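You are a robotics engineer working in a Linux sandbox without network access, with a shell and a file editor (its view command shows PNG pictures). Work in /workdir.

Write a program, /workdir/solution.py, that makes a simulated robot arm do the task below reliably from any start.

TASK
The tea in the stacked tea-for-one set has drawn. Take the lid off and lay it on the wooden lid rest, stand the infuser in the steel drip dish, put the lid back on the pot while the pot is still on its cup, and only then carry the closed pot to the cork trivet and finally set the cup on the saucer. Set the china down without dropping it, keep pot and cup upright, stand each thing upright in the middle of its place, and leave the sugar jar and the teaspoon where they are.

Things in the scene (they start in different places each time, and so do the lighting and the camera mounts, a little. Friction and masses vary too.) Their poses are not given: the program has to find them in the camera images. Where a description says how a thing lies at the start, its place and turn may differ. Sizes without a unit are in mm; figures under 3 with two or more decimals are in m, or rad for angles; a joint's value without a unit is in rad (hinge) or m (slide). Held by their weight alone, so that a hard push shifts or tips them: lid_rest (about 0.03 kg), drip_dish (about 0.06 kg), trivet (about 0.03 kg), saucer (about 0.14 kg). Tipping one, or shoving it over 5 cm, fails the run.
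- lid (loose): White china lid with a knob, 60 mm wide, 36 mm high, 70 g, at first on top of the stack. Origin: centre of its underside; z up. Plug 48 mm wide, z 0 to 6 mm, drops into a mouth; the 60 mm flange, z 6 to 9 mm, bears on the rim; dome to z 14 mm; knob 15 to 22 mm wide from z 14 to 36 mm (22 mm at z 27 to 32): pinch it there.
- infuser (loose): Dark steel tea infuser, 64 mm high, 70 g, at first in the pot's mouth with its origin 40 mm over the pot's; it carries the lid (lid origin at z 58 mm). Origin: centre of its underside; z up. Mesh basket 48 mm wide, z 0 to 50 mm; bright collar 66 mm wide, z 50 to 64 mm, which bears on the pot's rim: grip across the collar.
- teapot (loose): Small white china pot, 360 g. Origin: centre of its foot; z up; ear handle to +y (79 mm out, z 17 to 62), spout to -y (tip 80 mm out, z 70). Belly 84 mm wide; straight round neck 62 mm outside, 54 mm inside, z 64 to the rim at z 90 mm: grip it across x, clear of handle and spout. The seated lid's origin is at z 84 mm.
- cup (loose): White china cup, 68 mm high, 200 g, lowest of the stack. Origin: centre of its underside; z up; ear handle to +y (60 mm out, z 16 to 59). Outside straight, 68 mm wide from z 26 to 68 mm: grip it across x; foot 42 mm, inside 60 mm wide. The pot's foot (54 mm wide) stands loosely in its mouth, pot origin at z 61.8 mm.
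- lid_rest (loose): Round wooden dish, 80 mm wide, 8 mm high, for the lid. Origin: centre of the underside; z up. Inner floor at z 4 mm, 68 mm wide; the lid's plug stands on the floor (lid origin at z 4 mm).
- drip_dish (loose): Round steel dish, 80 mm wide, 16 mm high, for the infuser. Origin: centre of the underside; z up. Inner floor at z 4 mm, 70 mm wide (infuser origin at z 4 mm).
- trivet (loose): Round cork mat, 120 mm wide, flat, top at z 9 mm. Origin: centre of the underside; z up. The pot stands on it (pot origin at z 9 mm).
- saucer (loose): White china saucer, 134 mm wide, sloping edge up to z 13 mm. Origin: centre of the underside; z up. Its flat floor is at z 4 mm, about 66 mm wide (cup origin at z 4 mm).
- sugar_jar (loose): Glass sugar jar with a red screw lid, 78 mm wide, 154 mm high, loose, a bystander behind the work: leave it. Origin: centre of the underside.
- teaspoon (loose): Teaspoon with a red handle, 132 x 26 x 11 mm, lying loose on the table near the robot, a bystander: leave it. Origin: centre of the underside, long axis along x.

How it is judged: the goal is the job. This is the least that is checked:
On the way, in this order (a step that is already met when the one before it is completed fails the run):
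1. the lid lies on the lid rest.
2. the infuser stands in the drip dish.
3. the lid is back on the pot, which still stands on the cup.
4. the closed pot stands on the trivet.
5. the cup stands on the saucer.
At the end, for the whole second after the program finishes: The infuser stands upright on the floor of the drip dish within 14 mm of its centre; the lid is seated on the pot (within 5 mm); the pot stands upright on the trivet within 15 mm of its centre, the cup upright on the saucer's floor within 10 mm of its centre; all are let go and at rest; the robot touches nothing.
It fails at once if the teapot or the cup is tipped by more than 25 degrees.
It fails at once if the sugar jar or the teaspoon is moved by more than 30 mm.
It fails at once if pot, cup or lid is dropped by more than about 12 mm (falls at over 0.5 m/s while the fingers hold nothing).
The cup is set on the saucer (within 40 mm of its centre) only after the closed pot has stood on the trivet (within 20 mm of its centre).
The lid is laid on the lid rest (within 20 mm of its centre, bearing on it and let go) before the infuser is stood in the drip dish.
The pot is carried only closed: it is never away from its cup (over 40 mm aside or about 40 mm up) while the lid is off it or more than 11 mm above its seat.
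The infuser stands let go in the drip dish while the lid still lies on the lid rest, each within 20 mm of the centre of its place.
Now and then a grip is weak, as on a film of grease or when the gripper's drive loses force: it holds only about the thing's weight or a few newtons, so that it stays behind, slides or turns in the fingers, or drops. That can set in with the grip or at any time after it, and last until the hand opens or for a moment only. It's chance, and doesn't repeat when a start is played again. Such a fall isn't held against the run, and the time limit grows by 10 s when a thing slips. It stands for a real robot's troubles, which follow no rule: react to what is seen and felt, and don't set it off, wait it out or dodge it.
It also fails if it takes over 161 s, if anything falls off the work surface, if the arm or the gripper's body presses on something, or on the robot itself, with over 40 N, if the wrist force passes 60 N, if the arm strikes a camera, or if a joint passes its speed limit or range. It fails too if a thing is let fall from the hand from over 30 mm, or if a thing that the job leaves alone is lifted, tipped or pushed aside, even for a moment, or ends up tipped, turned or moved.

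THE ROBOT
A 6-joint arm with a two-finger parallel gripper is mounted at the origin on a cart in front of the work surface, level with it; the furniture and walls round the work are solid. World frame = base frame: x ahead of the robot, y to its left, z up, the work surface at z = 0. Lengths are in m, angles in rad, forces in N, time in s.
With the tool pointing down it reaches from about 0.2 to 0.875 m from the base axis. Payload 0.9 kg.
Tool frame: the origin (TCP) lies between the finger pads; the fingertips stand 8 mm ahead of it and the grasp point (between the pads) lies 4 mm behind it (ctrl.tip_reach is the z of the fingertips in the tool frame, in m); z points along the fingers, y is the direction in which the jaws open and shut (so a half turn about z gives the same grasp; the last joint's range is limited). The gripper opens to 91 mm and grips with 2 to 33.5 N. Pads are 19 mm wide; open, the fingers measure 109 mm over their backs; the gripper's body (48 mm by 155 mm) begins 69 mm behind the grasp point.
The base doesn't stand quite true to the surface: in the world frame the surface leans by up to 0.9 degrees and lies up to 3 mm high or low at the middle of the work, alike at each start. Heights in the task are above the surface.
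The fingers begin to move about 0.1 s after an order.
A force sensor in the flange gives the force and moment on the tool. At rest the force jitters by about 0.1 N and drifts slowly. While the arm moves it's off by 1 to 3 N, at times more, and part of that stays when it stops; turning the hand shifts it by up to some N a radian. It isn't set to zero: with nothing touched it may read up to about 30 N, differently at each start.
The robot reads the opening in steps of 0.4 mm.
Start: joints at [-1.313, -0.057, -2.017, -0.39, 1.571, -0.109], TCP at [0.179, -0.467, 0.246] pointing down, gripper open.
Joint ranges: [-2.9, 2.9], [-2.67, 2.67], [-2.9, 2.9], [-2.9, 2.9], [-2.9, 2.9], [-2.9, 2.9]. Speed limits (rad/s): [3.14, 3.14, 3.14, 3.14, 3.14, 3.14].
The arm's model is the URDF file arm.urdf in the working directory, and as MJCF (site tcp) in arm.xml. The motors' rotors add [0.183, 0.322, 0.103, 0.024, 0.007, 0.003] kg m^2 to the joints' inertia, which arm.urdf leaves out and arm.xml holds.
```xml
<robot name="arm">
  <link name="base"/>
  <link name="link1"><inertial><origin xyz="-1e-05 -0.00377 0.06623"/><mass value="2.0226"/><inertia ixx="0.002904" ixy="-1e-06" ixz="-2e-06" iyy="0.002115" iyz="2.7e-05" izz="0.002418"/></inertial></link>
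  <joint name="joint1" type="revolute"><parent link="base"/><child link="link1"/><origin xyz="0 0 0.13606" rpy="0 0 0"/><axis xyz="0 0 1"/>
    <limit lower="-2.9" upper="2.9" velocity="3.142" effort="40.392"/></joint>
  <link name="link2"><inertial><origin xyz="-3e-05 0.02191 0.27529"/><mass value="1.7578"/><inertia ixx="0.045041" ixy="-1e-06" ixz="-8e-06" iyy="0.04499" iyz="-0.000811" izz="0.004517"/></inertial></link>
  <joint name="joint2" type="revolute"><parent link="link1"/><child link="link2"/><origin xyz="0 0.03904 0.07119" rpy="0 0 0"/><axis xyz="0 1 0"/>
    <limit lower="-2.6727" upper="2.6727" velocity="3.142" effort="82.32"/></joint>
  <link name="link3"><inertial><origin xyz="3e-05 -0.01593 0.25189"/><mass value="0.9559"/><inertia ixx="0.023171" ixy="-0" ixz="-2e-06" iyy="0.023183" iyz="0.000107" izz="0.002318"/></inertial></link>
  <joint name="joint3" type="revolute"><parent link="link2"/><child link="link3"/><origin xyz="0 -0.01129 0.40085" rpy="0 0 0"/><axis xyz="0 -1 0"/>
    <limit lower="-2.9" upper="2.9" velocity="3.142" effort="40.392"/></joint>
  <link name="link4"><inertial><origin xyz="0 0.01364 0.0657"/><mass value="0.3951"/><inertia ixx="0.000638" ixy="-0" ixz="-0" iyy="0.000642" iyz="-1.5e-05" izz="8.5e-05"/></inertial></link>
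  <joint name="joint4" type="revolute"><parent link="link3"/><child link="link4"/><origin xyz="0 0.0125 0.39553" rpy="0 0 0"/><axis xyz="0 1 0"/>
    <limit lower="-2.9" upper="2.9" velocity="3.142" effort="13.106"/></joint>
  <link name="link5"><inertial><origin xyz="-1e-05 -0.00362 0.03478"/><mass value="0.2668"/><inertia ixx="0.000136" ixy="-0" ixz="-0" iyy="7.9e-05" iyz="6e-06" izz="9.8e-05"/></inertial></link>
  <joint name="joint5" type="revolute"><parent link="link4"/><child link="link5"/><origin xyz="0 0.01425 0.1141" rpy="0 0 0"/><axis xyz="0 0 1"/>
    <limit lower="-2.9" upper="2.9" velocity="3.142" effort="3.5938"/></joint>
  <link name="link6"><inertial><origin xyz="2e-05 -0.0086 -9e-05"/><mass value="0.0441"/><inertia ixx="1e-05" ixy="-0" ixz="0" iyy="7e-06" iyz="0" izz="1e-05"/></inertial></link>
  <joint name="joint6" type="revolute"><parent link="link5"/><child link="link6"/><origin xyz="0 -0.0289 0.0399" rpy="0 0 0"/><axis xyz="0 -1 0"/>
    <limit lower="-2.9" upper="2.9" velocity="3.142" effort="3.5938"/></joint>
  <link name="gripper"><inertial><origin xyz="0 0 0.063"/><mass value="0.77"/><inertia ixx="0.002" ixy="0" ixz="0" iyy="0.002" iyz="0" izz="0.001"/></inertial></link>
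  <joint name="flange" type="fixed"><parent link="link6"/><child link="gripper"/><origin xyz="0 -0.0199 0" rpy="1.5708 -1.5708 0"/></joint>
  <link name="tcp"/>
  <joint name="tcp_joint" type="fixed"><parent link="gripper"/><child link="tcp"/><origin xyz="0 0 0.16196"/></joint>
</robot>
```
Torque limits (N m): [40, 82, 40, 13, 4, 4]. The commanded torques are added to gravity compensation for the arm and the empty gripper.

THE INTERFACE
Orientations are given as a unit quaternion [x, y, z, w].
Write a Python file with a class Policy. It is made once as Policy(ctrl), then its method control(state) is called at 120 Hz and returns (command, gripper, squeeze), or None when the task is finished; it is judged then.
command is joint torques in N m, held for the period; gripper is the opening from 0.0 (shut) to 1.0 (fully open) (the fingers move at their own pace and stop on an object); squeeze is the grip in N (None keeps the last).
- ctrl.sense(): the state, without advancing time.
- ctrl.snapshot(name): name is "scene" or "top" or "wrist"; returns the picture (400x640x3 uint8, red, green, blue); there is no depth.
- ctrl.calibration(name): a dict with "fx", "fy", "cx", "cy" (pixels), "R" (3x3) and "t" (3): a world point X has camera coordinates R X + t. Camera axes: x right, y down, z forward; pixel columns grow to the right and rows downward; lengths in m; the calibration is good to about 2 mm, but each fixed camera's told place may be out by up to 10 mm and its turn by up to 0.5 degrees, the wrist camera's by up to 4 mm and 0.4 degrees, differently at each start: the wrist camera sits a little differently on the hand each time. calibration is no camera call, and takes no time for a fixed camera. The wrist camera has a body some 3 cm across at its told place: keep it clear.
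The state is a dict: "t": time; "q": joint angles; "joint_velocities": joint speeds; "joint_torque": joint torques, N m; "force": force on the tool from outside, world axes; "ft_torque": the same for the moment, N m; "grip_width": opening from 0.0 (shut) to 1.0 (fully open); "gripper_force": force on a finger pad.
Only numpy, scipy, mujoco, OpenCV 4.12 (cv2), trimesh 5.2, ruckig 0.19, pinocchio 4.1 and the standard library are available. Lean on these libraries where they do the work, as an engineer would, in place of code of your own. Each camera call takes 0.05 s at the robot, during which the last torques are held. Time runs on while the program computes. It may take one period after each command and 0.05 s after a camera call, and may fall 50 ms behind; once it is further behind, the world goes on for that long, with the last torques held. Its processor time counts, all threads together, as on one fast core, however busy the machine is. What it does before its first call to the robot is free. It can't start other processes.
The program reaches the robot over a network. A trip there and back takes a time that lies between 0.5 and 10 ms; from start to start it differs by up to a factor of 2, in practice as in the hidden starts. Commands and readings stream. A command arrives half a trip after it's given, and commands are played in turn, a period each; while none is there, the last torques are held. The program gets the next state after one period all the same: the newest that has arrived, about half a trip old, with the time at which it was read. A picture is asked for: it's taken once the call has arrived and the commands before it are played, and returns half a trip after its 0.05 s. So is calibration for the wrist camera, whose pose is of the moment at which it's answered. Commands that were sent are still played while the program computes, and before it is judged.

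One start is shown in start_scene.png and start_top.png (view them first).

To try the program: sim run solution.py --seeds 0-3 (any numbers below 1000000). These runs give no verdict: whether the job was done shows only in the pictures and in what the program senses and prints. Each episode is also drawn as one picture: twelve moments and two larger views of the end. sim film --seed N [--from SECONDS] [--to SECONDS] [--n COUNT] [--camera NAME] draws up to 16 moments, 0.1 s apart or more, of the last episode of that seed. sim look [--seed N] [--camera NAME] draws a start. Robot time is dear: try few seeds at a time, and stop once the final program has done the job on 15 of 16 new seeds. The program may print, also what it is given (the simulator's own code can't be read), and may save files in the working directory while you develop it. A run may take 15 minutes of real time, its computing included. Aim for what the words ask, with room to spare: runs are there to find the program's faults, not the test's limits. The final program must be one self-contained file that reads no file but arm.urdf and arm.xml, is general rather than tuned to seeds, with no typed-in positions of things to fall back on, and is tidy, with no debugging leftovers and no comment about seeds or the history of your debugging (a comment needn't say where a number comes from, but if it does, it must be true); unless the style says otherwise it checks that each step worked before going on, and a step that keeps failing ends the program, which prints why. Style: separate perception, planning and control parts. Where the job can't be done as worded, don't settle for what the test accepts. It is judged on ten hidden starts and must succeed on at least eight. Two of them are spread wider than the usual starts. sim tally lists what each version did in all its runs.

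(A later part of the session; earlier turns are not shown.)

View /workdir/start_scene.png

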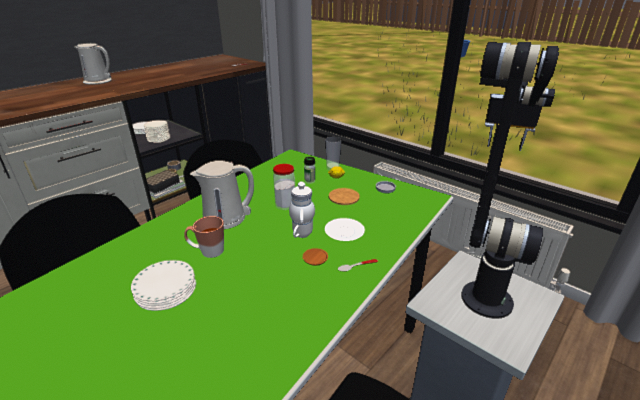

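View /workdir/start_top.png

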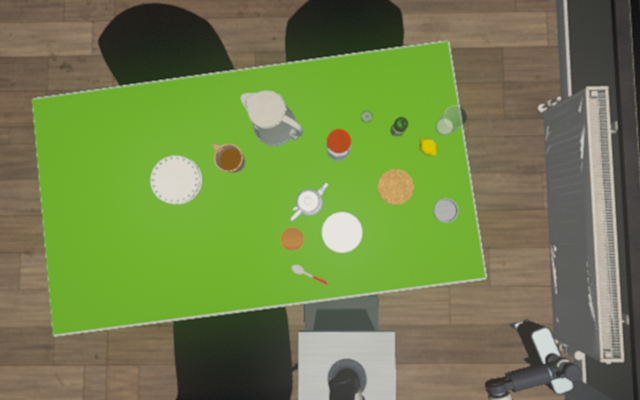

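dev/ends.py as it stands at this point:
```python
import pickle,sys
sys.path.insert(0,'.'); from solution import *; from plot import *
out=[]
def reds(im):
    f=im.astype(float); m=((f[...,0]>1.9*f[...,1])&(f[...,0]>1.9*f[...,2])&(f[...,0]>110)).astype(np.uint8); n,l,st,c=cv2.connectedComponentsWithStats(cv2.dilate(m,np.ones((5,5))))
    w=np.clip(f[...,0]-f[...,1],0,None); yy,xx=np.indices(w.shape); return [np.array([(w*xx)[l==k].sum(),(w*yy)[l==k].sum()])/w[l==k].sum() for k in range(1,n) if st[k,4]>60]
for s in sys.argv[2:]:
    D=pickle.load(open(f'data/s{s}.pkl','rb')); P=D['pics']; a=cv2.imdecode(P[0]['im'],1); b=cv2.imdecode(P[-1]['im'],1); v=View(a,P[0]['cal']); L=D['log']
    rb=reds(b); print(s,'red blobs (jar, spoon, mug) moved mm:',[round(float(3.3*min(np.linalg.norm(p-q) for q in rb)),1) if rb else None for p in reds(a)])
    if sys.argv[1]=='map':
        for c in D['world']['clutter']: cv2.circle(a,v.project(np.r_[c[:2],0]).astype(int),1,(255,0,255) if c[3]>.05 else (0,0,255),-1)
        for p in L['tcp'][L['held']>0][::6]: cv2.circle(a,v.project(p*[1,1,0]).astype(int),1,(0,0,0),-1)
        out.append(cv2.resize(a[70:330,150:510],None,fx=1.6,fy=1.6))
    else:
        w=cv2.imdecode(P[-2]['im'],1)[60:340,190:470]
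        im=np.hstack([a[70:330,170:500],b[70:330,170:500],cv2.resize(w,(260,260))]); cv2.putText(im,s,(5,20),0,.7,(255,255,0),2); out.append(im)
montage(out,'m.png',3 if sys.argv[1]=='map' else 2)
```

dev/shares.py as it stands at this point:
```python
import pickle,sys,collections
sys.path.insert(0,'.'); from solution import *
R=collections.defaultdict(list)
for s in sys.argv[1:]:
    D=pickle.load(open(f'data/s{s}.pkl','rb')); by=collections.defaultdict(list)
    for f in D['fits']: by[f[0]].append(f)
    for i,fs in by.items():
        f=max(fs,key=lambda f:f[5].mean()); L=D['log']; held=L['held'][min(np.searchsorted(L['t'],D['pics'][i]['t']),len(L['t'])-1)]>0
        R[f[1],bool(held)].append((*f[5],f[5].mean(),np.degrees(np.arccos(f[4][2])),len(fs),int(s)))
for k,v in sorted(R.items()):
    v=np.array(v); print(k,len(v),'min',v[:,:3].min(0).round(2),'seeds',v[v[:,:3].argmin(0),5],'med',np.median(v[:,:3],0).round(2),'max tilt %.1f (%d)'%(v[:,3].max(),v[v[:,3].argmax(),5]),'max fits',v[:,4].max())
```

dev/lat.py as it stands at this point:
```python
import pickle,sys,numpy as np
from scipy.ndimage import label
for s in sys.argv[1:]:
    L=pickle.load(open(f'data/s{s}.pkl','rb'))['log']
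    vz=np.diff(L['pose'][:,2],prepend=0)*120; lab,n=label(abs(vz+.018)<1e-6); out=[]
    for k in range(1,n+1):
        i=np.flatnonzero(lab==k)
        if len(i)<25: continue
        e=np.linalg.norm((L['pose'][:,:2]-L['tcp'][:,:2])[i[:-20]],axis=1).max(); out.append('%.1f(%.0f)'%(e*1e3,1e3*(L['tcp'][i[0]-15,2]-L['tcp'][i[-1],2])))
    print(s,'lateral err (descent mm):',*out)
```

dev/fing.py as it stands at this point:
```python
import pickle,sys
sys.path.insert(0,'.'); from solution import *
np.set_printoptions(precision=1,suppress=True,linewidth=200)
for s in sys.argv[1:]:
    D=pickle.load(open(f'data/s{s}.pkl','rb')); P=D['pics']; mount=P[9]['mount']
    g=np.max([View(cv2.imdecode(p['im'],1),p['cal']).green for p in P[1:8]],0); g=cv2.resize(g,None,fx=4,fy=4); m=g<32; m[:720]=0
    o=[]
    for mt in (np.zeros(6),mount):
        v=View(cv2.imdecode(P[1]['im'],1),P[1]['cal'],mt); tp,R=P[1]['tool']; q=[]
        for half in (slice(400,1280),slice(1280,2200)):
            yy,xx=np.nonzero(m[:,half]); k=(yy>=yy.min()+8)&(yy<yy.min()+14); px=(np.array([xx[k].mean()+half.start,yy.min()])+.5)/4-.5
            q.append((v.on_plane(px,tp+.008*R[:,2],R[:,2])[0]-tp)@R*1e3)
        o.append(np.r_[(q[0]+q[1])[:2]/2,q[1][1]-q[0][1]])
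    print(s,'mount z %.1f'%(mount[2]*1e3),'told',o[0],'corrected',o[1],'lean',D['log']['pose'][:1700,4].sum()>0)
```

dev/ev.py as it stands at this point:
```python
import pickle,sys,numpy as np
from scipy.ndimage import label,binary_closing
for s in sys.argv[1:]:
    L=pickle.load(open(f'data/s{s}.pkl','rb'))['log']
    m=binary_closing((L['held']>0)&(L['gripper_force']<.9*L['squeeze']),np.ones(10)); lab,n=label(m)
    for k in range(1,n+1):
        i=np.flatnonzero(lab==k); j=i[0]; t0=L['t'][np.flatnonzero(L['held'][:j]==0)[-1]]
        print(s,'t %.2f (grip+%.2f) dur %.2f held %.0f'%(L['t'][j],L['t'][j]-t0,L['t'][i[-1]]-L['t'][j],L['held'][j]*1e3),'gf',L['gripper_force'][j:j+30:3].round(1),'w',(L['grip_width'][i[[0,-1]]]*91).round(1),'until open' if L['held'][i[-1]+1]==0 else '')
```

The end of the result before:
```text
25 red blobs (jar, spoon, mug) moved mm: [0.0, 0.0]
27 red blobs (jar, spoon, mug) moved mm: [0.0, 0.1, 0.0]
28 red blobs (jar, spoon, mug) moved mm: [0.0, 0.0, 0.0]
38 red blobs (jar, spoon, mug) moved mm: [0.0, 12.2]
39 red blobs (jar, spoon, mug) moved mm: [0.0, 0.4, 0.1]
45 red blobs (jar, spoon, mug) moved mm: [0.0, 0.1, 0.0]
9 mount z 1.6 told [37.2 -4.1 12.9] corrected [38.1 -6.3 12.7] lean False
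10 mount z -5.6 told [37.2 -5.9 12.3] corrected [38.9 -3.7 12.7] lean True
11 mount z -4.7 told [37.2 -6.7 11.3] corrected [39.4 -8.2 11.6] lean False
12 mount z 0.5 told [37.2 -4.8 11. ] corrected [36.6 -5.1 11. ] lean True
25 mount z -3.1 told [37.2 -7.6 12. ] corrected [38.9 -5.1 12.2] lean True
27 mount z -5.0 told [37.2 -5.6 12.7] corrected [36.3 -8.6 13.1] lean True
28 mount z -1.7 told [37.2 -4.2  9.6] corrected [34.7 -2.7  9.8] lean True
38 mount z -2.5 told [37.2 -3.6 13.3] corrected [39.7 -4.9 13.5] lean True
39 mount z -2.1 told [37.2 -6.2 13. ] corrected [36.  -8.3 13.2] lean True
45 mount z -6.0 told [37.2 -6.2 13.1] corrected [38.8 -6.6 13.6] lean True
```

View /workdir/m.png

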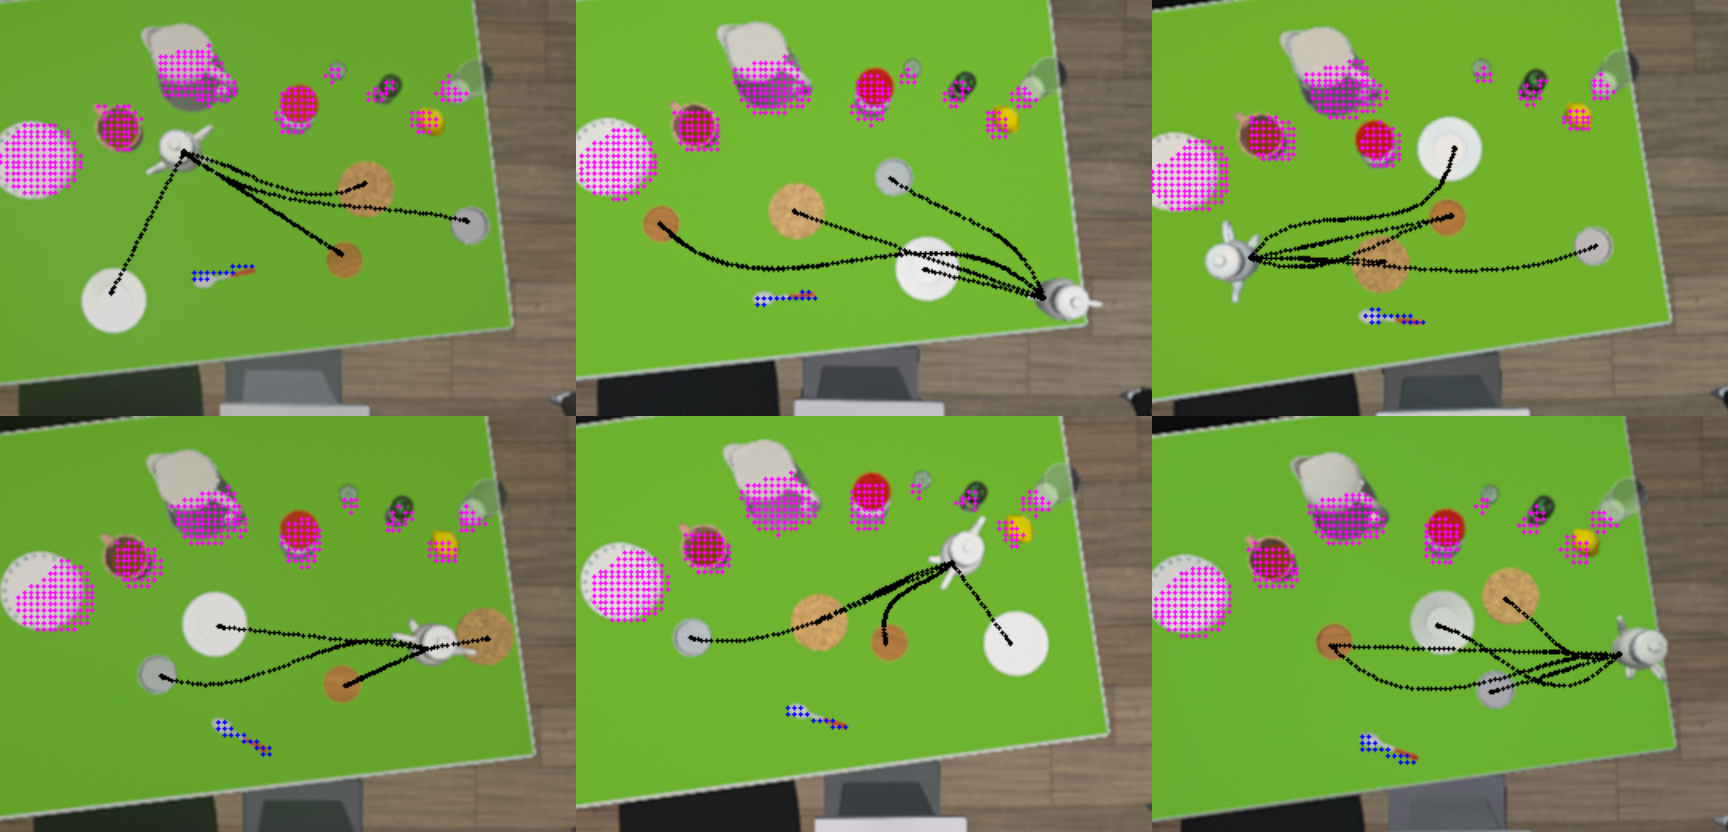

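```bash
cd /workdir; sed -i 's/g=np.max(\[View(cv2.imdecode(p\[.im.\],1),p\[.cal.\]).green for p in P\[1:8\]\],0)/g=np.percentile([View(cv2.imdecode(p["im"],1),p["cal"]).green for p in P[1:8]],80,axis=0)/; s/m\[:720\]=0/m[:850]=0/; s/slice(400,1280),slice(1280,2200)/slice(400,1080),slice(1560,2200)/' dev/fing.py; python dev/fing.py 9 10 11 12 25 27 28 38 39 45; python dev/ends.py end 25 27 28 38 39 45
```

View /workdir/m.png

```text
9 mount z 1.6 told [  8.9   2.1 101.6] corrected [ 10.1  -0.1 100.4] lean False
10 mount z -5.6 told [ 7.8 -2.5 98.8] corrected [  8.6  -0.1 102.1] lean True
11 mount z -4.7 told [ 6.6  1.7 99.4] corrected [  8.1   0.3 101.9] lean False
12 mount z 0.5 told [  9.5   0.1 101.7] corrected [  9.   -0.  101.5] lean True
25 mount z -3.1 told [  7.5  -2.2 100.8] corrected [  8.8   0.4 102.5] lean True
27 mount z -5.0 told [10.1  2.8 99.6] corrected [  8.3   0.1 102.9] lean True
28 mount z -1.7 told [11.7 -1.3 99.2] corrected [  8.9   0.2 100.7] lean True
38 mount z -2.5 told [  6.8   1.3 101.3] corrected [  8.9   0.2 102.5] lean True
39 mount z -2.1 told [ 10.7   2.1 100.3] corrected [  9.1   0.1 101.8] lean True
45 mount z -6.0 told [ 7.6  0.  99.5] corrected [  8.2  -0.1 103. ] lean True
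25 red blobs (jar, spoon, mug) moved mm: [0.0, 0.0]
27 red blobs (jar, spoon, mug) moved mm: [0.0, 0.1, 0.0]
28 red blobs (jar, spoon, mug) moved mm: [0.0, 0.0, 0.0]
38 red blobs (jar, spoon, mug) moved mm: [0.0, 12.2]
39 red blobs (jar, spoon, mug) moved mm: [0.0, 0.4, 0.1]
45 red blobs (jar, spoon, mug) moved mm: [0.0, 0.1, 0.0]
```

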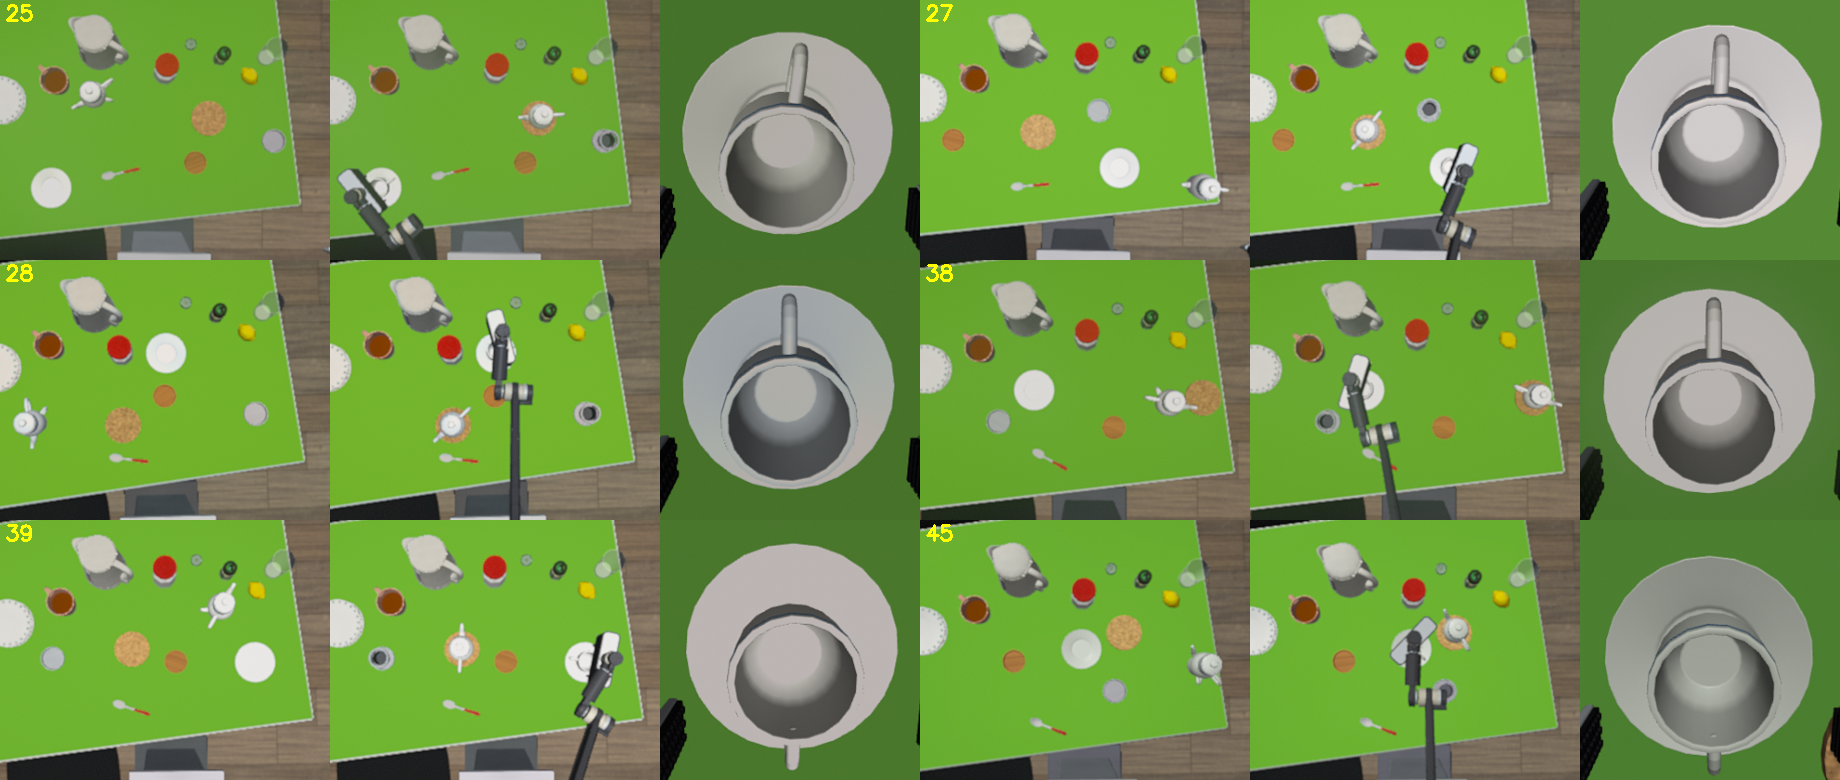

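```bash
cd /workdir; python dev/shares.py 25 27 28 38 39 45; python dev/show.py 45 23 70 a >/dev/null; python - <<'E'
import pickle,cv2,numpy as np
D=pickle.load(open('/workdir/data/s45.pkl','rb')); b=cv2.imdecode(D['pics'][-2]['im'],1)[...,2].astype(float); print('noise',np.diff(b[20:60,20:100],axis=1).std()/1.41,np.diff(b[110:135,300:350],axis=1).std()/1.41)
E
```

View /workdir/a.png

```text
('closed pot', False) 12 min [0.8  0.83 0.88] seeds [28. 39. 39.] med [0.92 0.98 0.93] max tilt 1.7 (28) max fits 1.0
('closed pot', True) 12 min [0.7  0.52 0.62] seeds [39. 28. 28.] med [0.81 0.62 0.73] max tilt 1.0 (28) max fits 1.0
('cup', False) 12 min [0.53 0.92 0.76] seeds [38. 45. 45.] med [0.83 1.   0.9 ] max tilt 2.0 (25) max fits 1.0
('cup', True) 12 min [0.67 0.72 0.69] seeds [28. 28. 28.] med [0.8 0.8 0.8] max tilt 0.9 (45) max fits 1.0
('infuser', False) 12 min [0.97 0.95 0.97] seeds [28. 28. 39.] med [1.   0.98 0.98] max tilt 0.7 (28) max fits 1.0
('infuser', True) 12 min [0.97 0.93 0.96] seeds [39. 25. 25.] med [1.   0.99 0.99] max tilt 1.0 (27) max fits 1.0
('lid', False) 42 min [0.83 0.93 0.92] seeds [25. 39. 25.] med [1. 1. 1.] max tilt 2.0 (45) max fits 1.0
('lid', True) 24 min [0.8  0.32 0.57] seeds [25. 39. 39.] med [0.82 0.43 0.62] max tilt 1.9 (27) max fits 1.0
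('pot', False) 6 min [0.97 0.9  0.94] seeds [39. 45. 45.] med [0.98 0.94 0.97] max tilt 1.0 (38) max fits 1.0
noise 1.015359008542185 0.6439442287659168
```

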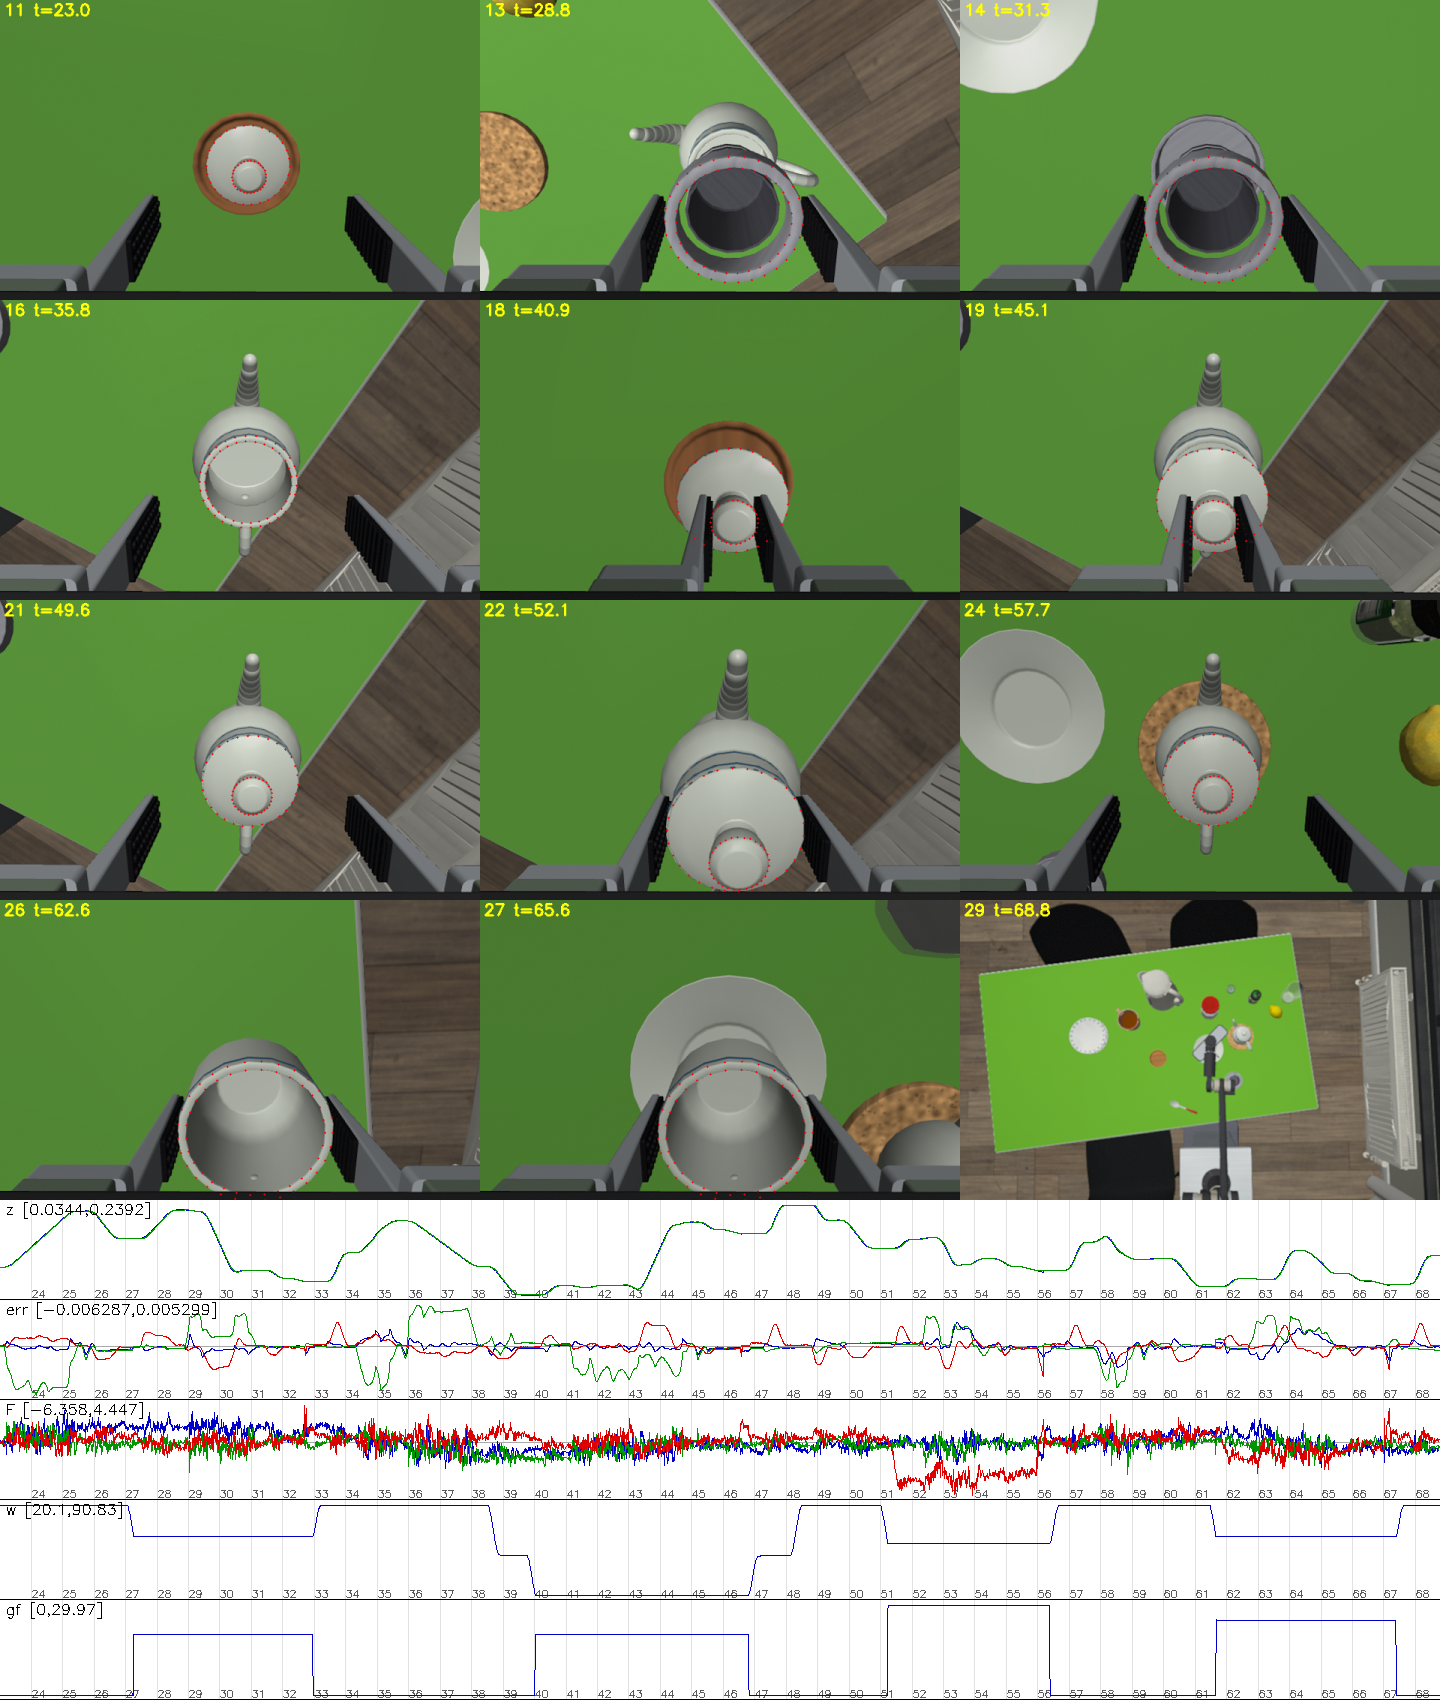

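```bash
cd /workdir; sed -n 1,500p solution.py
```

```bash
cd /workdir; sed -n 500,925p solution.py
```

```bash
cd /workdir; sed -n '925,$p' solution.py; awk 'length>120{print FILENAME": "FNR": "length}' solution.py; python - <<'E'
import pickle,numpy as np
from scipy.signal import lfilter
f=lambda x,n:lfilter(np.ones(n)/n,1,x,axis=0)
for s in (25,27,28,38,39,45):
    L=pickle.load(open(f'data/s{s}.pkl','rb'))['log']; v=np.linalg.norm(np.gradient(L['pose'][:,:4],axis=0),axis=1)*120; m=(v>.03)&(L['t']>.5)
    print(s,np.linalg.norm(f(L['force'],4)-f(L['force'],40),axis=1)[m].max().round(1),np.linalg.norm(f(L['ft_torque'],4)-f(L['ft_torque'],40),axis=1)[m&(L['held']>0)].max().round(2),abs(L['q']).max(0).round(2))
E
python dev/lat.py 6 25 27 28 38 39 45; python dev/ev.py 25 27 28 38 39 45
```

```text
"""Unstack a tea-for-one set: lid, infuser, lid again, pot and cup, each to its place.

Perception  finds things roughly with the top camera, then exactly with the wrist camera,
            whose mounting it calibrates on the things themselves.
Planning    chooses how the hand is turned and which way it travels.
Control     turns poses into joint torques and offers guarded motions.
Task        runs the steps, checks each one, and repeats it if a thing slipped or stands badly.

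Units are m, rad, N and s. Whatever takes robot time is a generator that yields once a period.
"""
from collections import deque
from contextlib import suppress
from dataclasses import dataclass, field, replace
from itertools import permutations

import cv2
import mujoco
import numpy as np
from scipy.ndimage import gaussian_filter1d, maximum_filter, maximum_filter1d, uniform_filter1d
from scipy.optimize import least_squares

cv2.setNumThreads(1)

DT = 1 / 120
GRAVITY = 9.81
MAX_OPENING = 0.091
MAX_SQUEEZE = 33.5
UP = np.array([0.0, 0.0, 1.0])


class TaskFailure(Exception):
    """The job cannot go on."""


class Trouble(Exception):
    """A motion was broken off: a bad grip, a slip or an unexpected force."""


class WeakGrip(Trouble):
    """The pads have lost force, though the thing may still be between them."""


@dataclass(frozen=True)
class Place:
    """A round dish or mat."""
    name: str
    radius: float
    edge: tuple         # lowest and highest z of its widest part
    floor: float        # z at which a thing stands on it
    brown: bool         # wood or cork, as against china or steel


@dataclass(frozen=True)
class Rim:
    """A circular edge that shows from above."""
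    radius: float
    z: float
    sign: int           # 1 if it is brighter inside, -1 if outside
    wall: float = 0.0   # height of the wall under it that is part of the same outline


@dataclass(frozen=True)
class Thing:
    """A part of the tea set. Heights are above its origin."""
    name: str
    mass: float
    rims: tuple         # the wider one first
    least_seen: tuple   # share of each rim that must show for the thing to count as seen
    least_held: tuple   # the same when it is between the fingers
    radius: float
    height: float
    grip_z: float       # where the TCP goes
    grip_width: float
    squeeze: float
    lift: float         # straight lift that frees it from its seat
    ears: tuple = ()    # upper lines of handle and spout: (y, z) of both ends


# Radii of places and rims are as measured in wrist pictures, which differ a little from the nominal ones.
LID_REST = Place("lid rest", 0.03926, (0.0, 0.008), 0.004, True)
DRIP_DISH = Place("drip dish", 0.03939, (0.0, 0.016), 0.004, False)
TRIVET = Place("trivet", 0.05949, (0.0, 0.009), 0.009, True)
SAUCER = Place("saucer", 0.06683, (0.011, 0.013), 0.004, False)
PLACES = (LID_REST, DRIP_DISH, TRIVET, SAUCER)

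LID = Thing("lid", mass=0.07, rims=(Rim(0.0298, 0.009, 1), Rim(0.0111, 0.032, -1, wall=0.005)),
            least_seen=(0.55, 0.4), least_held=(0.5, 0.15), radius=0.030, height=0.036,
            grip_z=0.0255, grip_width=0.021, squeeze=20.0, lift=0.021)
INFUSER = Thing("infuser", mass=0.07, rims=(Rim(0.0324, 0.064, 1), Rim(0.0272, 0.064, -1)),
                least_seen=(0.35, 0.65), least_held=(0.45, 0.6), radius=0.033, height=0.064,
                grip_z=0.058, grip_width=0.066, squeeze=20.0, lift=0.065)
POT = Thing("pot", mass=0.36, rims=(Rim(0.0307, 0.090, 1), Rim(0.0273, 0.090, -1)),
            least_seen=(0.5, 0.55), least_held=(0.45, 0.45), radius=0.042, height=0.090,
            grip_z=0.0755, grip_width=0.062, squeeze=30.0, lift=0.021,
            ears=(((0.050, 0.061), (0.072, 0.052)), ((-0.056, 0.052), (-0.076, 0.070))))
CUP = Thing("cup", mass=0.20, rims=(Rim(0.0336, 0.068, 1), Rim(0.0302, 0.068, -1)),
            least_seen=(0.25, 0.65), least_held=(0.3, 0.45), radius=0.034, height=0.068,
            grip_z=0.050, grip_width=0.067, squeeze=25.0, lift=0.019,
            ears=(((0.040, 0.058), (0.055, 0.050)),))

POT_ON_CUP = 0.0618
INFUSER_IN_POT = 0.040
LID_ON_INFUSER = 0.058
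LID_ON_POT = 0.084
LID_ON_STACK = POT_ON_CUP + INFUSER_IN_POT + LID_ON_INFUSER

CLOSED_POT = replace(POT, name="closed pot", mass=POT.mass + LID.mass, height=LID_ON_POT + LID.height,
                     rims=tuple(replace(rim, z=rim.z + LID_ON_POT) for rim in LID.rims),
                     least_seen=LID.least_seen, least_held=(0.4, 0.1))

# Heights above the cup's origin at which a thing that falls onto the stack can come to rest.
PERCHES = {LID: (LID_ON_STACK, POT_ON_CUP + LID_ON_POT),
           INFUSER: (POT_ON_CUP + INFUSER_IN_POT, POT_ON_CUP + POT.height, POT_ON_CUP + 0.065),
           POT: (POT_ON_CUP,), CLOSED_POT: (POT_ON_CUP,)}


@dataclass
class Pose:
    """Where a thing is: its origin, its z axis and the heading of its handle."""
    pos: np.ndarray
    axis: np.ndarray = field(default_factory=UP.copy)
    handle: float = 0.0
    fallen: bool = False    # then this is only where it left the hand

    @property
    def tilt(self):
        return np.arccos(np.clip(self.axis[2], -1, 1))

    def into(self, origin, rotation):
        """This world pose, expressed in another frame."""
        return Pose((self.pos - origin) @ rotation, self.axis @ rotation)

    def out_of(self, origin, rotation):
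        """This pose in the tool's frame, expressed in the world. Handles are held along the tool's x axis."""
        return Pose(origin + rotation @ self.pos, rotation @ self.axis, azimuth(rotation[:, 0]))


def heading(angle):
    """Level unit vector(s) for the angle(s) about z."""
    return np.stack([np.cos(angle), np.sin(angle), np.zeros_like(angle)], -1)


def azimuth(point):
    return np.arctan2(point[1], point[0])


def aside(a, b):
    """Distance between two points as seen from above."""
    return np.hypot(a[0] - b[0], a[1] - b[1])


def tool_rotation(yaw, pitch=0.0):
    """The tool pointing down, its x axis (camera side) along yaw, then pitched about the jaw axis."""
    c, s, cp, sp = np.cos(yaw), np.sin(yaw), np.cos(pitch), np.sin(pitch)
    return np.array([[c, s, 0], [s, -c, 0], [0, 0, -1]]) @ np.array([[cp, 0, sp], [0, 1, 0], [-sp, 0, cp]])


# ============================================================================
# Perception
# ============================================================================

class View:
    """A picture with the pose of the camera that took it."""

    def __init__(self, image, calibration, mount_error=np.zeros(6)):
        self.rgb = np.asarray(image, np.float32)
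        red, green, blue = cv2.split(self.rgb)
        self.white = blue   # china and steel are bright in blue; cloth, wood and fingers are dark
        self.green = green - np.maximum(red, blue)
        self.focal = np.array([calibration["fx"], calibration["fy"]])
        self.middle = np.array([calibration["cx"], calibration["cy"]])
        self.told_rot = np.array(calibration["R"])
        self.told_eye = -self.told_rot.T @ calibration["t"]
        self.correct(mount_error)

    def correct(self, mount_error):
        """Apply a shift and a turn, both in camera axes, to the told pose."""
        self.eye = self.told_eye + mount_error[:3] @ self.told_rot
        self.rot = cv2.Rodrigues(-mount_error[3:])[0] @ self.told_rot

    def project(self, points):
        local = (points - self.eye) @ self.rot.T
        return local[..., :2] / np.maximum(local[..., 2:], 1e-3) * self.focal + self.middle

    def on_plane(self, pixels, point, normal=UP):
        """Where the pixels' rays meet a plane, and the size of a pixel there."""
        rays = (pixels - self.middle) / self.focal @ self.rot[:2] + self.rot[2]
        depth = (point - self.eye) @ normal / (rays @ normal)
        return self.eye + rays * depth[..., None], depth / self.focal[0]

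    def sample(self, channel, points):
        """A channel's values at a 2-D array of world points; NaN outside the picture."""
        pixels = self.project(points).astype(np.float32)
        return cv2.remap(channel, pixels, None, cv2.INTER_LINEAR, borderValue=(np.nan,) * 4)


def level_grid(centre, reach, step):
    """A square of world points round the centre, indexed [x, y]."""
    count = int(round(reach / step))
    offsets = np.arange(-count, count + 1) * step
    x, y = np.meshgrid(offsets, offsets, indexing="ij")
    return np.stack([x, y, np.zeros_like(x)], -1) + centre


CLOTH_GREEN = 25    # the tablecloth's green exceeds its red and blue by more than this


class Overview:
    """What the top camera shows: the table's outline and the blobs that stand on it."""

    def __init__(self, view):
        self.view = view
        _, labels, stats, _ = cv2.connectedComponentsWithStats((view.green > CLOTH_GREEN).astype(np.uint8))
        cloth = labels == 1 + np.argmax(stats[1:, cv2.CC_STAT_AREA])
        hull = cv2.convexHull(cv2.findNonZero(cloth.astype(np.uint8)))
        table = cv2.erode(cv2.fillConvexPoly(np.zeros(cloth.shape, np.uint8), hull, 1), np.ones((3, 3)))
        self.outline = self.locate(hull[:, 0], 0.0)[:, :2].astype(np.float32)
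        self.occupied = table * (view.green < 0.45 * np.median(view.green[cloth]))

    def locate(self, pixels, z):
        return self.view.on_plane(np.asarray(pixels, float), z * UP)[0]

    def discs(self):
        """The largest circles that fit into the blobs, and what they look like."""
        room = cv2.distanceTransform(self.occupied, cv2.DIST_L2, cv2.DIST_MASK_PRECISE)
        smooth = cv2.GaussianBlur(room, (0, 0), 1.0)
        occupied = self.occupied.astype(np.float32)
        spokes = heading(np.linspace(0, 2 * np.pi, 72, endpoint=False))
        found = []
        for row, col in np.argwhere((smooth == maximum_filter(smooth, 11)) & (room > 6)):
            pixel = np.array([col, row], float)
            centre, scale = self.view.on_plane(pixel, 0.01 * UP)
            radius = room[row, col] * scale
            inner = self.view.sample(self.view.rgb, centre + radius * np.linspace(0.1, 0.8, 6)[:, None, None] * spokes)
            around = self.view.sample(occupied, centre + (radius + np.array([0.008, 0.022]))[:, None, None] * spokes)
            red, _, blue = inner.reshape(-1, 3).T
            ears = maximum_filter1d(np.nan_to_num(around[1]), 7, mode="wrap")
            found.append(dict(pixel=pixel, radius=radius, reach=np.hypot(*centre[:2]),
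                              brown=np.mean(red - blue > 0.22 * red), colour=np.nanmedian(inner, (0, 1)),
                              crowded=np.nanmean(around[0]), ears=np.minimum(ears, np.roll(ears, 36)).max(),
                              sprawl=np.nanmean(around[1])))
        return found

    def candidates(self):
        """Rough positions, likeliest first, of each place and of the lid that tops the stack."""
        def disc_misfit(disc, place):
            red, green, _ = disc["colour"]
            return (abs(disc["radius"] - place.radius) / 0.004 + 8 * abs(disc["brown"] - place.brown)
                    + 10 * disc["crowded"] + 20 * max(0.0, 0.55 - green / red) + disc["ears"])

        def stack_misfit(disc):
            return (abs(disc["radius"] - 1.04 * POT.radius) / 0.005 + 8 * disc["brown"]
                    + 3 * (1 - disc["ears"]) + 6 * max(0.0, disc["sprawl"] - 0.25))

        def ranked(misfits, z):
            costs = [misfit + max(0.0, disc["reach"] - 0.78) / 0.02 for misfit, disc in zip(misfits, discs)]
            return [self.locate(discs[i]["pixel"], z) * [1, 1, 0] for i in np.argsort(costs)[:3] if costs[i] < 8]

        discs = self.discs()
        found = {place: ranked([disc_misfit(d, place) for d in discs], place.edge[1]) for place in PLACES}
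        found[LID] = [p + LID_ON_STACK * UP for p in ranked([stack_misfit(d) for d in discs], POT_ON_CUP + 0.04)]
        return found

    def clutter(self, known):
        """Cylinders [x, y, radius, top] over the blobs outside the known discs (centre, radius).

        Heights cannot be seen from above: a thin blob counts as flat, any other as generously tall.
        """
        rest = self.occupied.copy()
        for centre, radius in known:
            pixel = self.view.project(centre)
            cv2.circle(rest, pixel.round().astype(int), int(radius / self.view.on_plane(pixel, centre)[1]), 0, -1)
        room = cv2.distanceTransform(cv2.morphologyEx(rest, cv2.MORPH_CLOSE, np.ones((5, 5))), cv2.DIST_L2, 5)
        cells = np.argwhere(cv2.dilate(cv2.morphologyEx(rest, cv2.MORPH_OPEN, np.ones((2, 2))),
                                       np.ones((2, 2)), anchor=(0, 0))[::4, ::4]) * 4
        top = np.minimum(6 * maximum_filter(room, 41)[tuple(cells.T)] * self.view.eye[2] / self.view.focal[0], 0.24)
        flat = top < 0.1
        points = np.where(flat[:, None], self.locate(cells[:, ::-1], 0.0), self.locate(cells[:, ::-1], 0.06))
        cylinders = np.c_[points[:, :2], np.full(len(top), 0.008), np.where(flat, 0.012, top)]
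        return cylinders[np.hypot(*points[:, :2].T) < 0.92]


SPOKES = heading(np.linspace(0, 2 * np.pi, 60, endpoint=False))


def tilted_axis(slope):
    axis = np.array([slope[0], slope[1], 1.0])
    return axis / np.sqrt(axis @ axis)


def find_edges(view, channel, centre, axis, radius, sign, window):
    """Edge pixels near a circle: on each spoke, the first clear fall met when leaving the bright side."""
    spokes = SPOKES - np.outer(SPOKES @ axis, axis)
    spokes /= np.linalg.norm(spokes, axis=1, keepdims=True)
    quarter_pixel = np.linalg.norm(centre - view.eye) / view.focal[0] / 4
    offsets = sign * np.arange(-window - 4 * quarter_pixel, window + 4 * quarter_pixel, quarter_pixel)
    points = centre + spokes[:, None] * (radius + offsets)[None, :, None]
    fall = np.nan_to_num(-4 * gaussian_filter1d(view.sample(channel, points), 2.0, axis=1, order=1))
    clear = fall > np.maximum(4.0, 0.25 * fall.max(1, keepdims=True))
    peaks = clear & (fall == maximum_filter1d(fall, 7, axis=1))
    rows = np.flatnonzero(peaks.any(1))
    return view.project(points[rows, peaks[rows].argmax(1)])


def circle_misfit(view, pixels, centre, axis, radius):
    """How many pixels outside a circle each edge pixel lies."""
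    points, scale = view.on_plane(pixels, centre, axis)
    return (np.linalg.norm(points - centre, axis=1) - radius) / scale


def place_edges(view, place, pos, window):
    return find_edges(view, view.green, pos + place.edge[1] * UP, UP, place.radius, -1, window)


def place_misfit(view, place, pixels, pos):
    return np.min([circle_misfit(view, pixels, pos + z * UP, UP, place.radius) for z in place.edge], 0)


def rim_edges(view, thing, pose, window):
    return [find_edges(view, view.white, pose.pos + rim.z * pose.axis, pose.axis, rim.radius, rim.sign, window)
            for rim in thing.rims]


def rim_misfits(view, thing, edges, pose):
    return [np.min([circle_misfit(view, pixels, pose.pos + z * pose.axis, pose.axis, rim.radius)
                    for z in {rim.z, rim.z - rim.wall}], axis=0) for pixels, rim in zip(edges, thing.rims)]


def robust_fit(misfit, start, scale):
    """Minimise a misfit given in pixels, giving outliers little weight. scale is the size of a first step."""
    return start + scale * least_squares(lambda step: misfit(start + scale * step), np.zeros(len(start)),
                                         loss="cauchy", max_nfev=15, ftol=1e-3).x


def prior(deviations):
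    """Misfit terms for deviations in sigmas, split up small so that they never count as outliers."""
    return np.tile(deviations / 6, 36)


def fit_place(view, place, guess):
    """The position of a place near the guess, its height told by its size; None if it isn't there."""
    pos = guess.copy()
    for window in (0.028, 0.008, 0.004):
        pixels = place_edges(view, place, pos, window)
        if len(pixels) < len(SPOKES) / 3:
            return None
        pos[:2] = robust_fit(lambda xy: place_misfit(view, place, pixels, np.r_[xy, pos[2]]) * 0.004 / window,
                             pos[:2].copy(), window / 4)
    pos = robust_fit(lambda xyz: 2 * place_misfit(view, place, pixels, xyz), pos, 0.001)
    support = np.sum(np.abs(place_misfit(view, place, pixels, pos)) < 1.2)
    return pos if support >= 0.45 * len(SPOKES) and abs(pos[2] - guess[2]) < 0.025 else None


def spot_rims(view, thing, guess, reach, count):
    """Likeliest positions of an upright thing within reach of the guess, by matching its rims."""
    step = 0.001 if reach < 0.06 else 0.002
    reach = round(reach / step) * step
    score = 0.0
    for rim, weight in zip(thing.rims, thing.least_seen):
        size = round(rim.radius / step + 3) * step
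        flat = view.sample(view.white, level_grid(guess + (rim.z - rim.wall / 2) * UP, reach + size, step))
        slope = np.nan_to_num(np.stack(np.gradient(flat), -1))
        slope /= np.linalg.norm(slope, axis=-1, keepdims=True) + 10
        offset = level_grid(np.zeros(3), size, step)[..., :2]
        distance = np.linalg.norm(offset, axis=-1, keepdims=True) + 1e-9
        template = -rim.sign * offset / distance * np.exp(-0.5 * ((distance - rim.radius) / step) ** 2)
        score = score + weight * cv2.matchTemplate(slope, template.astype(np.float32), cv2.TM_CCORR)
    peaks = np.argwhere(score == maximum_filter(score, 9))
    peaks = peaks[np.argsort(-score[tuple(peaks.T)])[:count]]
    return [guess + np.r_[peak * step - reach, 0.0] for peak in peaks]


def fit_rims(view, thing, guess, height_doubt=0.004, tilt_doubt=0.03):
    """Fit a thing's rims, starting from a close guess. Returns the pose and the share of rim seen."""
    rim_z = thing.rims[0].z
    start = np.r_[guess.pos + rim_z * guess.axis, guess.axis[:2] / guess.axis[2]]
    doubt = np.array([height_doubt, tilt_doubt, tilt_doubt])

    def pose_of(x):
        axis = tilted_axis(x[3:])
        return Pose(x[:3] - rim_z * axis, axis)

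    def misfit(x):
        return np.concatenate([*rim_misfits(view, thing, edges, pose_of(x)), prior((x - start)[2:] / doubt)])

    x = start
    widest = min(0.0035, 0.6 * (thing.rims[0].radius - thing.rims[1].radius))
    for window in (widest, 0.0018, 0.0013):
        edges = rim_edges(view, thing, pose_of(x), window)
        x = robust_fit(misfit, x, np.array([0.002] * 3 + [0.03] * 2))
    pose = pose_of(x)
    seen = [np.sum(np.abs(misfits) < 1.3) for misfits in rim_misfits(view, thing, edges, pose)]
    return pose, np.array(seen) / len(SPOKES)


def best_fit(view, thing, guesses, least_shares, good_share, **doubts):
    """The best fit from the guessed poses that sees the least shares of the rims, or None.

    Further guesses are skipped once a fit sees the good share.
    """
    best, best_share = None, 0.0
    for guess in guesses:
        pose, shares = fit_rims(view, thing, guess, **doubts)
        if (shares > least_shares).all() and shares.mean() > best_share + 0.02 and abs(pose.pos - guess.pos)[2] < 0.015:
            best, best_share = pose, shares.mean()
        if best_share > good_share:
            break
    if best and best.tilt < 0.045:     # too small to tell from noise
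        best = Pose(best.pos + thing.rims[0].z * (best.axis - UP))
    return best


def detect(view, thing, guess, reach, lookalikes=(), leaning=False):
    """The pose of a thing within reach of the guessed pose, or None.

    lookalikes are the centres of other rims, which are not to be taken for the thing's.
    """
    rim_z = thing.rims[0].z

    def guesses():
        centres = [pos + rim_z * UP for pos in spot_rims(view, thing, guess.pos, reach, 4)]
        centres = [centre for centre in centres if all(
            aside(view.on_plane(view.project(centre), other)[0], other) > 0.006 for other in lookalikes)]
        upright = [Pose(centre - rim_z * UP) for centre in centres]
        yield from upright[:1] + [guess] + upright[1:]
        if leaning:
            for pose in upright[:2]:
                for pivot in {rim.z for rim in thing.rims}:
                    for axis in map(tilted_axis, 0.28 * SPOKES[::10]):
                        yield Pose(pose.pos + pivot * (UP - axis), axis)

    doubts = dict(height_doubt=0.01, tilt_doubt=0.2) if leaning else {}
    pose = best_fit(view, thing, guesses(), thing.least_seen, 0.9 if leaning else 0.75, **doubts)
    if pose and thing.ears:
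        pose.handle = find_handle([view], thing, pose.pos)
    return pose


def detect_held(view, thing, expected):
    """The pose of a thing in the fingers, which hide part of it; it may have slid or turned. Or None."""
    slid = [replace(expected, pos=expected.pos - slide * UP) for slide in (0.0, 0.007, -0.006, 0.014, 0.021)]
    grip = expected.pos + thing.grip_z * expected.axis
    turned = [Pose(grip - thing.grip_z * axis, axis) for axis in map(tilted_axis, 0.2 * SPOKES[::15])]
    return best_fit(view, thing, slid + turned, thing.least_held, np.mean(thing.least_held) + 0.24,
                    height_doubt=0.008, tilt_doubt=0.05)


def find_handle(views, thing, pos):
    """Heading of the handle: where handle and spout show as bright ridges."""
    angles = np.linspace(0, 2 * np.pi, 120, endpoint=False)
    across = np.linspace(-0.012, 0.012, 25)
    line = np.concatenate([np.linspace(*ends, 6) for ends in thing.ears])
    middle = pos + heading(angles)[:, None] * line[:, :1] + UP * line[:, 1:]
    points = middle[:, :, None] + heading(angles + np.pi / 2)[:, None, None] * across[:, None]
    score = 0.0
    for view in views:
        cuts = view.sample(view.white, points.reshape(-1, len(across), 3))
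        ridge = cuts[:, 10:15].mean(1) - np.maximum(cuts[:, :10].min(1), cuts[:, 15:].min(1))
        score = score + np.clip(np.nan_to_num(ridge), 0, 80).reshape(len(angles), -1).mean(1)
    return angles[np.argmax(gaussian_filter1d(score, 1.5, mode="wrap"))]


def calibrate(views, lid_views, places):
    """Bundle adjustment of the wrist camera's mount error with the positions of the places and the lid."""
    outlines = []
    for view in views:
        for index, (place, pos) in enumerate(places.items()):
            pixels = place_edges(view, place, pos, 0.009)
            if len(pixels) > 0.6 * len(SPOKES):
                outlines.append((view, place, pixels, index))
    rims = [(view, rim_edges(view, LID, pose, 0.0015)) for view, pose in lid_views]
    doubt = np.array([0.003] * 3 + [0.006] * 3 + [0.02] * 2)

    def misfit(x):
        spots = x[8:].reshape(-1, 3)
        lid = Pose(spots[-1], tilted_axis(x[6:8]))
        for view in views:
            view.correct(x[:6])
        return np.concatenate(
            [0.5 * place_misfit(view, place, pixels, spots[index]) for view, place, pixels, index in outlines]
            + [np.concatenate(rim_misfits(view, LID, edges, lid)) for view, edges in rims]
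            + [prior(x[:8] / doubt)])

    start = np.concatenate([np.zeros(8), *places.values(), lid_views[0][1].pos])
    x = robust_fit(misfit, start, np.r_[doubt, [0.003] * (len(start) - 8)])
    for view in views:
        view.correct(x[:6])
    return x[:6], Pose(x[-3:])


# ============================================================================
# Planning
# ============================================================================

@dataclass
class World:
    """What is known of the table and what stands on it."""
    outline: np.ndarray
    plane: np.ndarray
    clutter: np.ndarray
```

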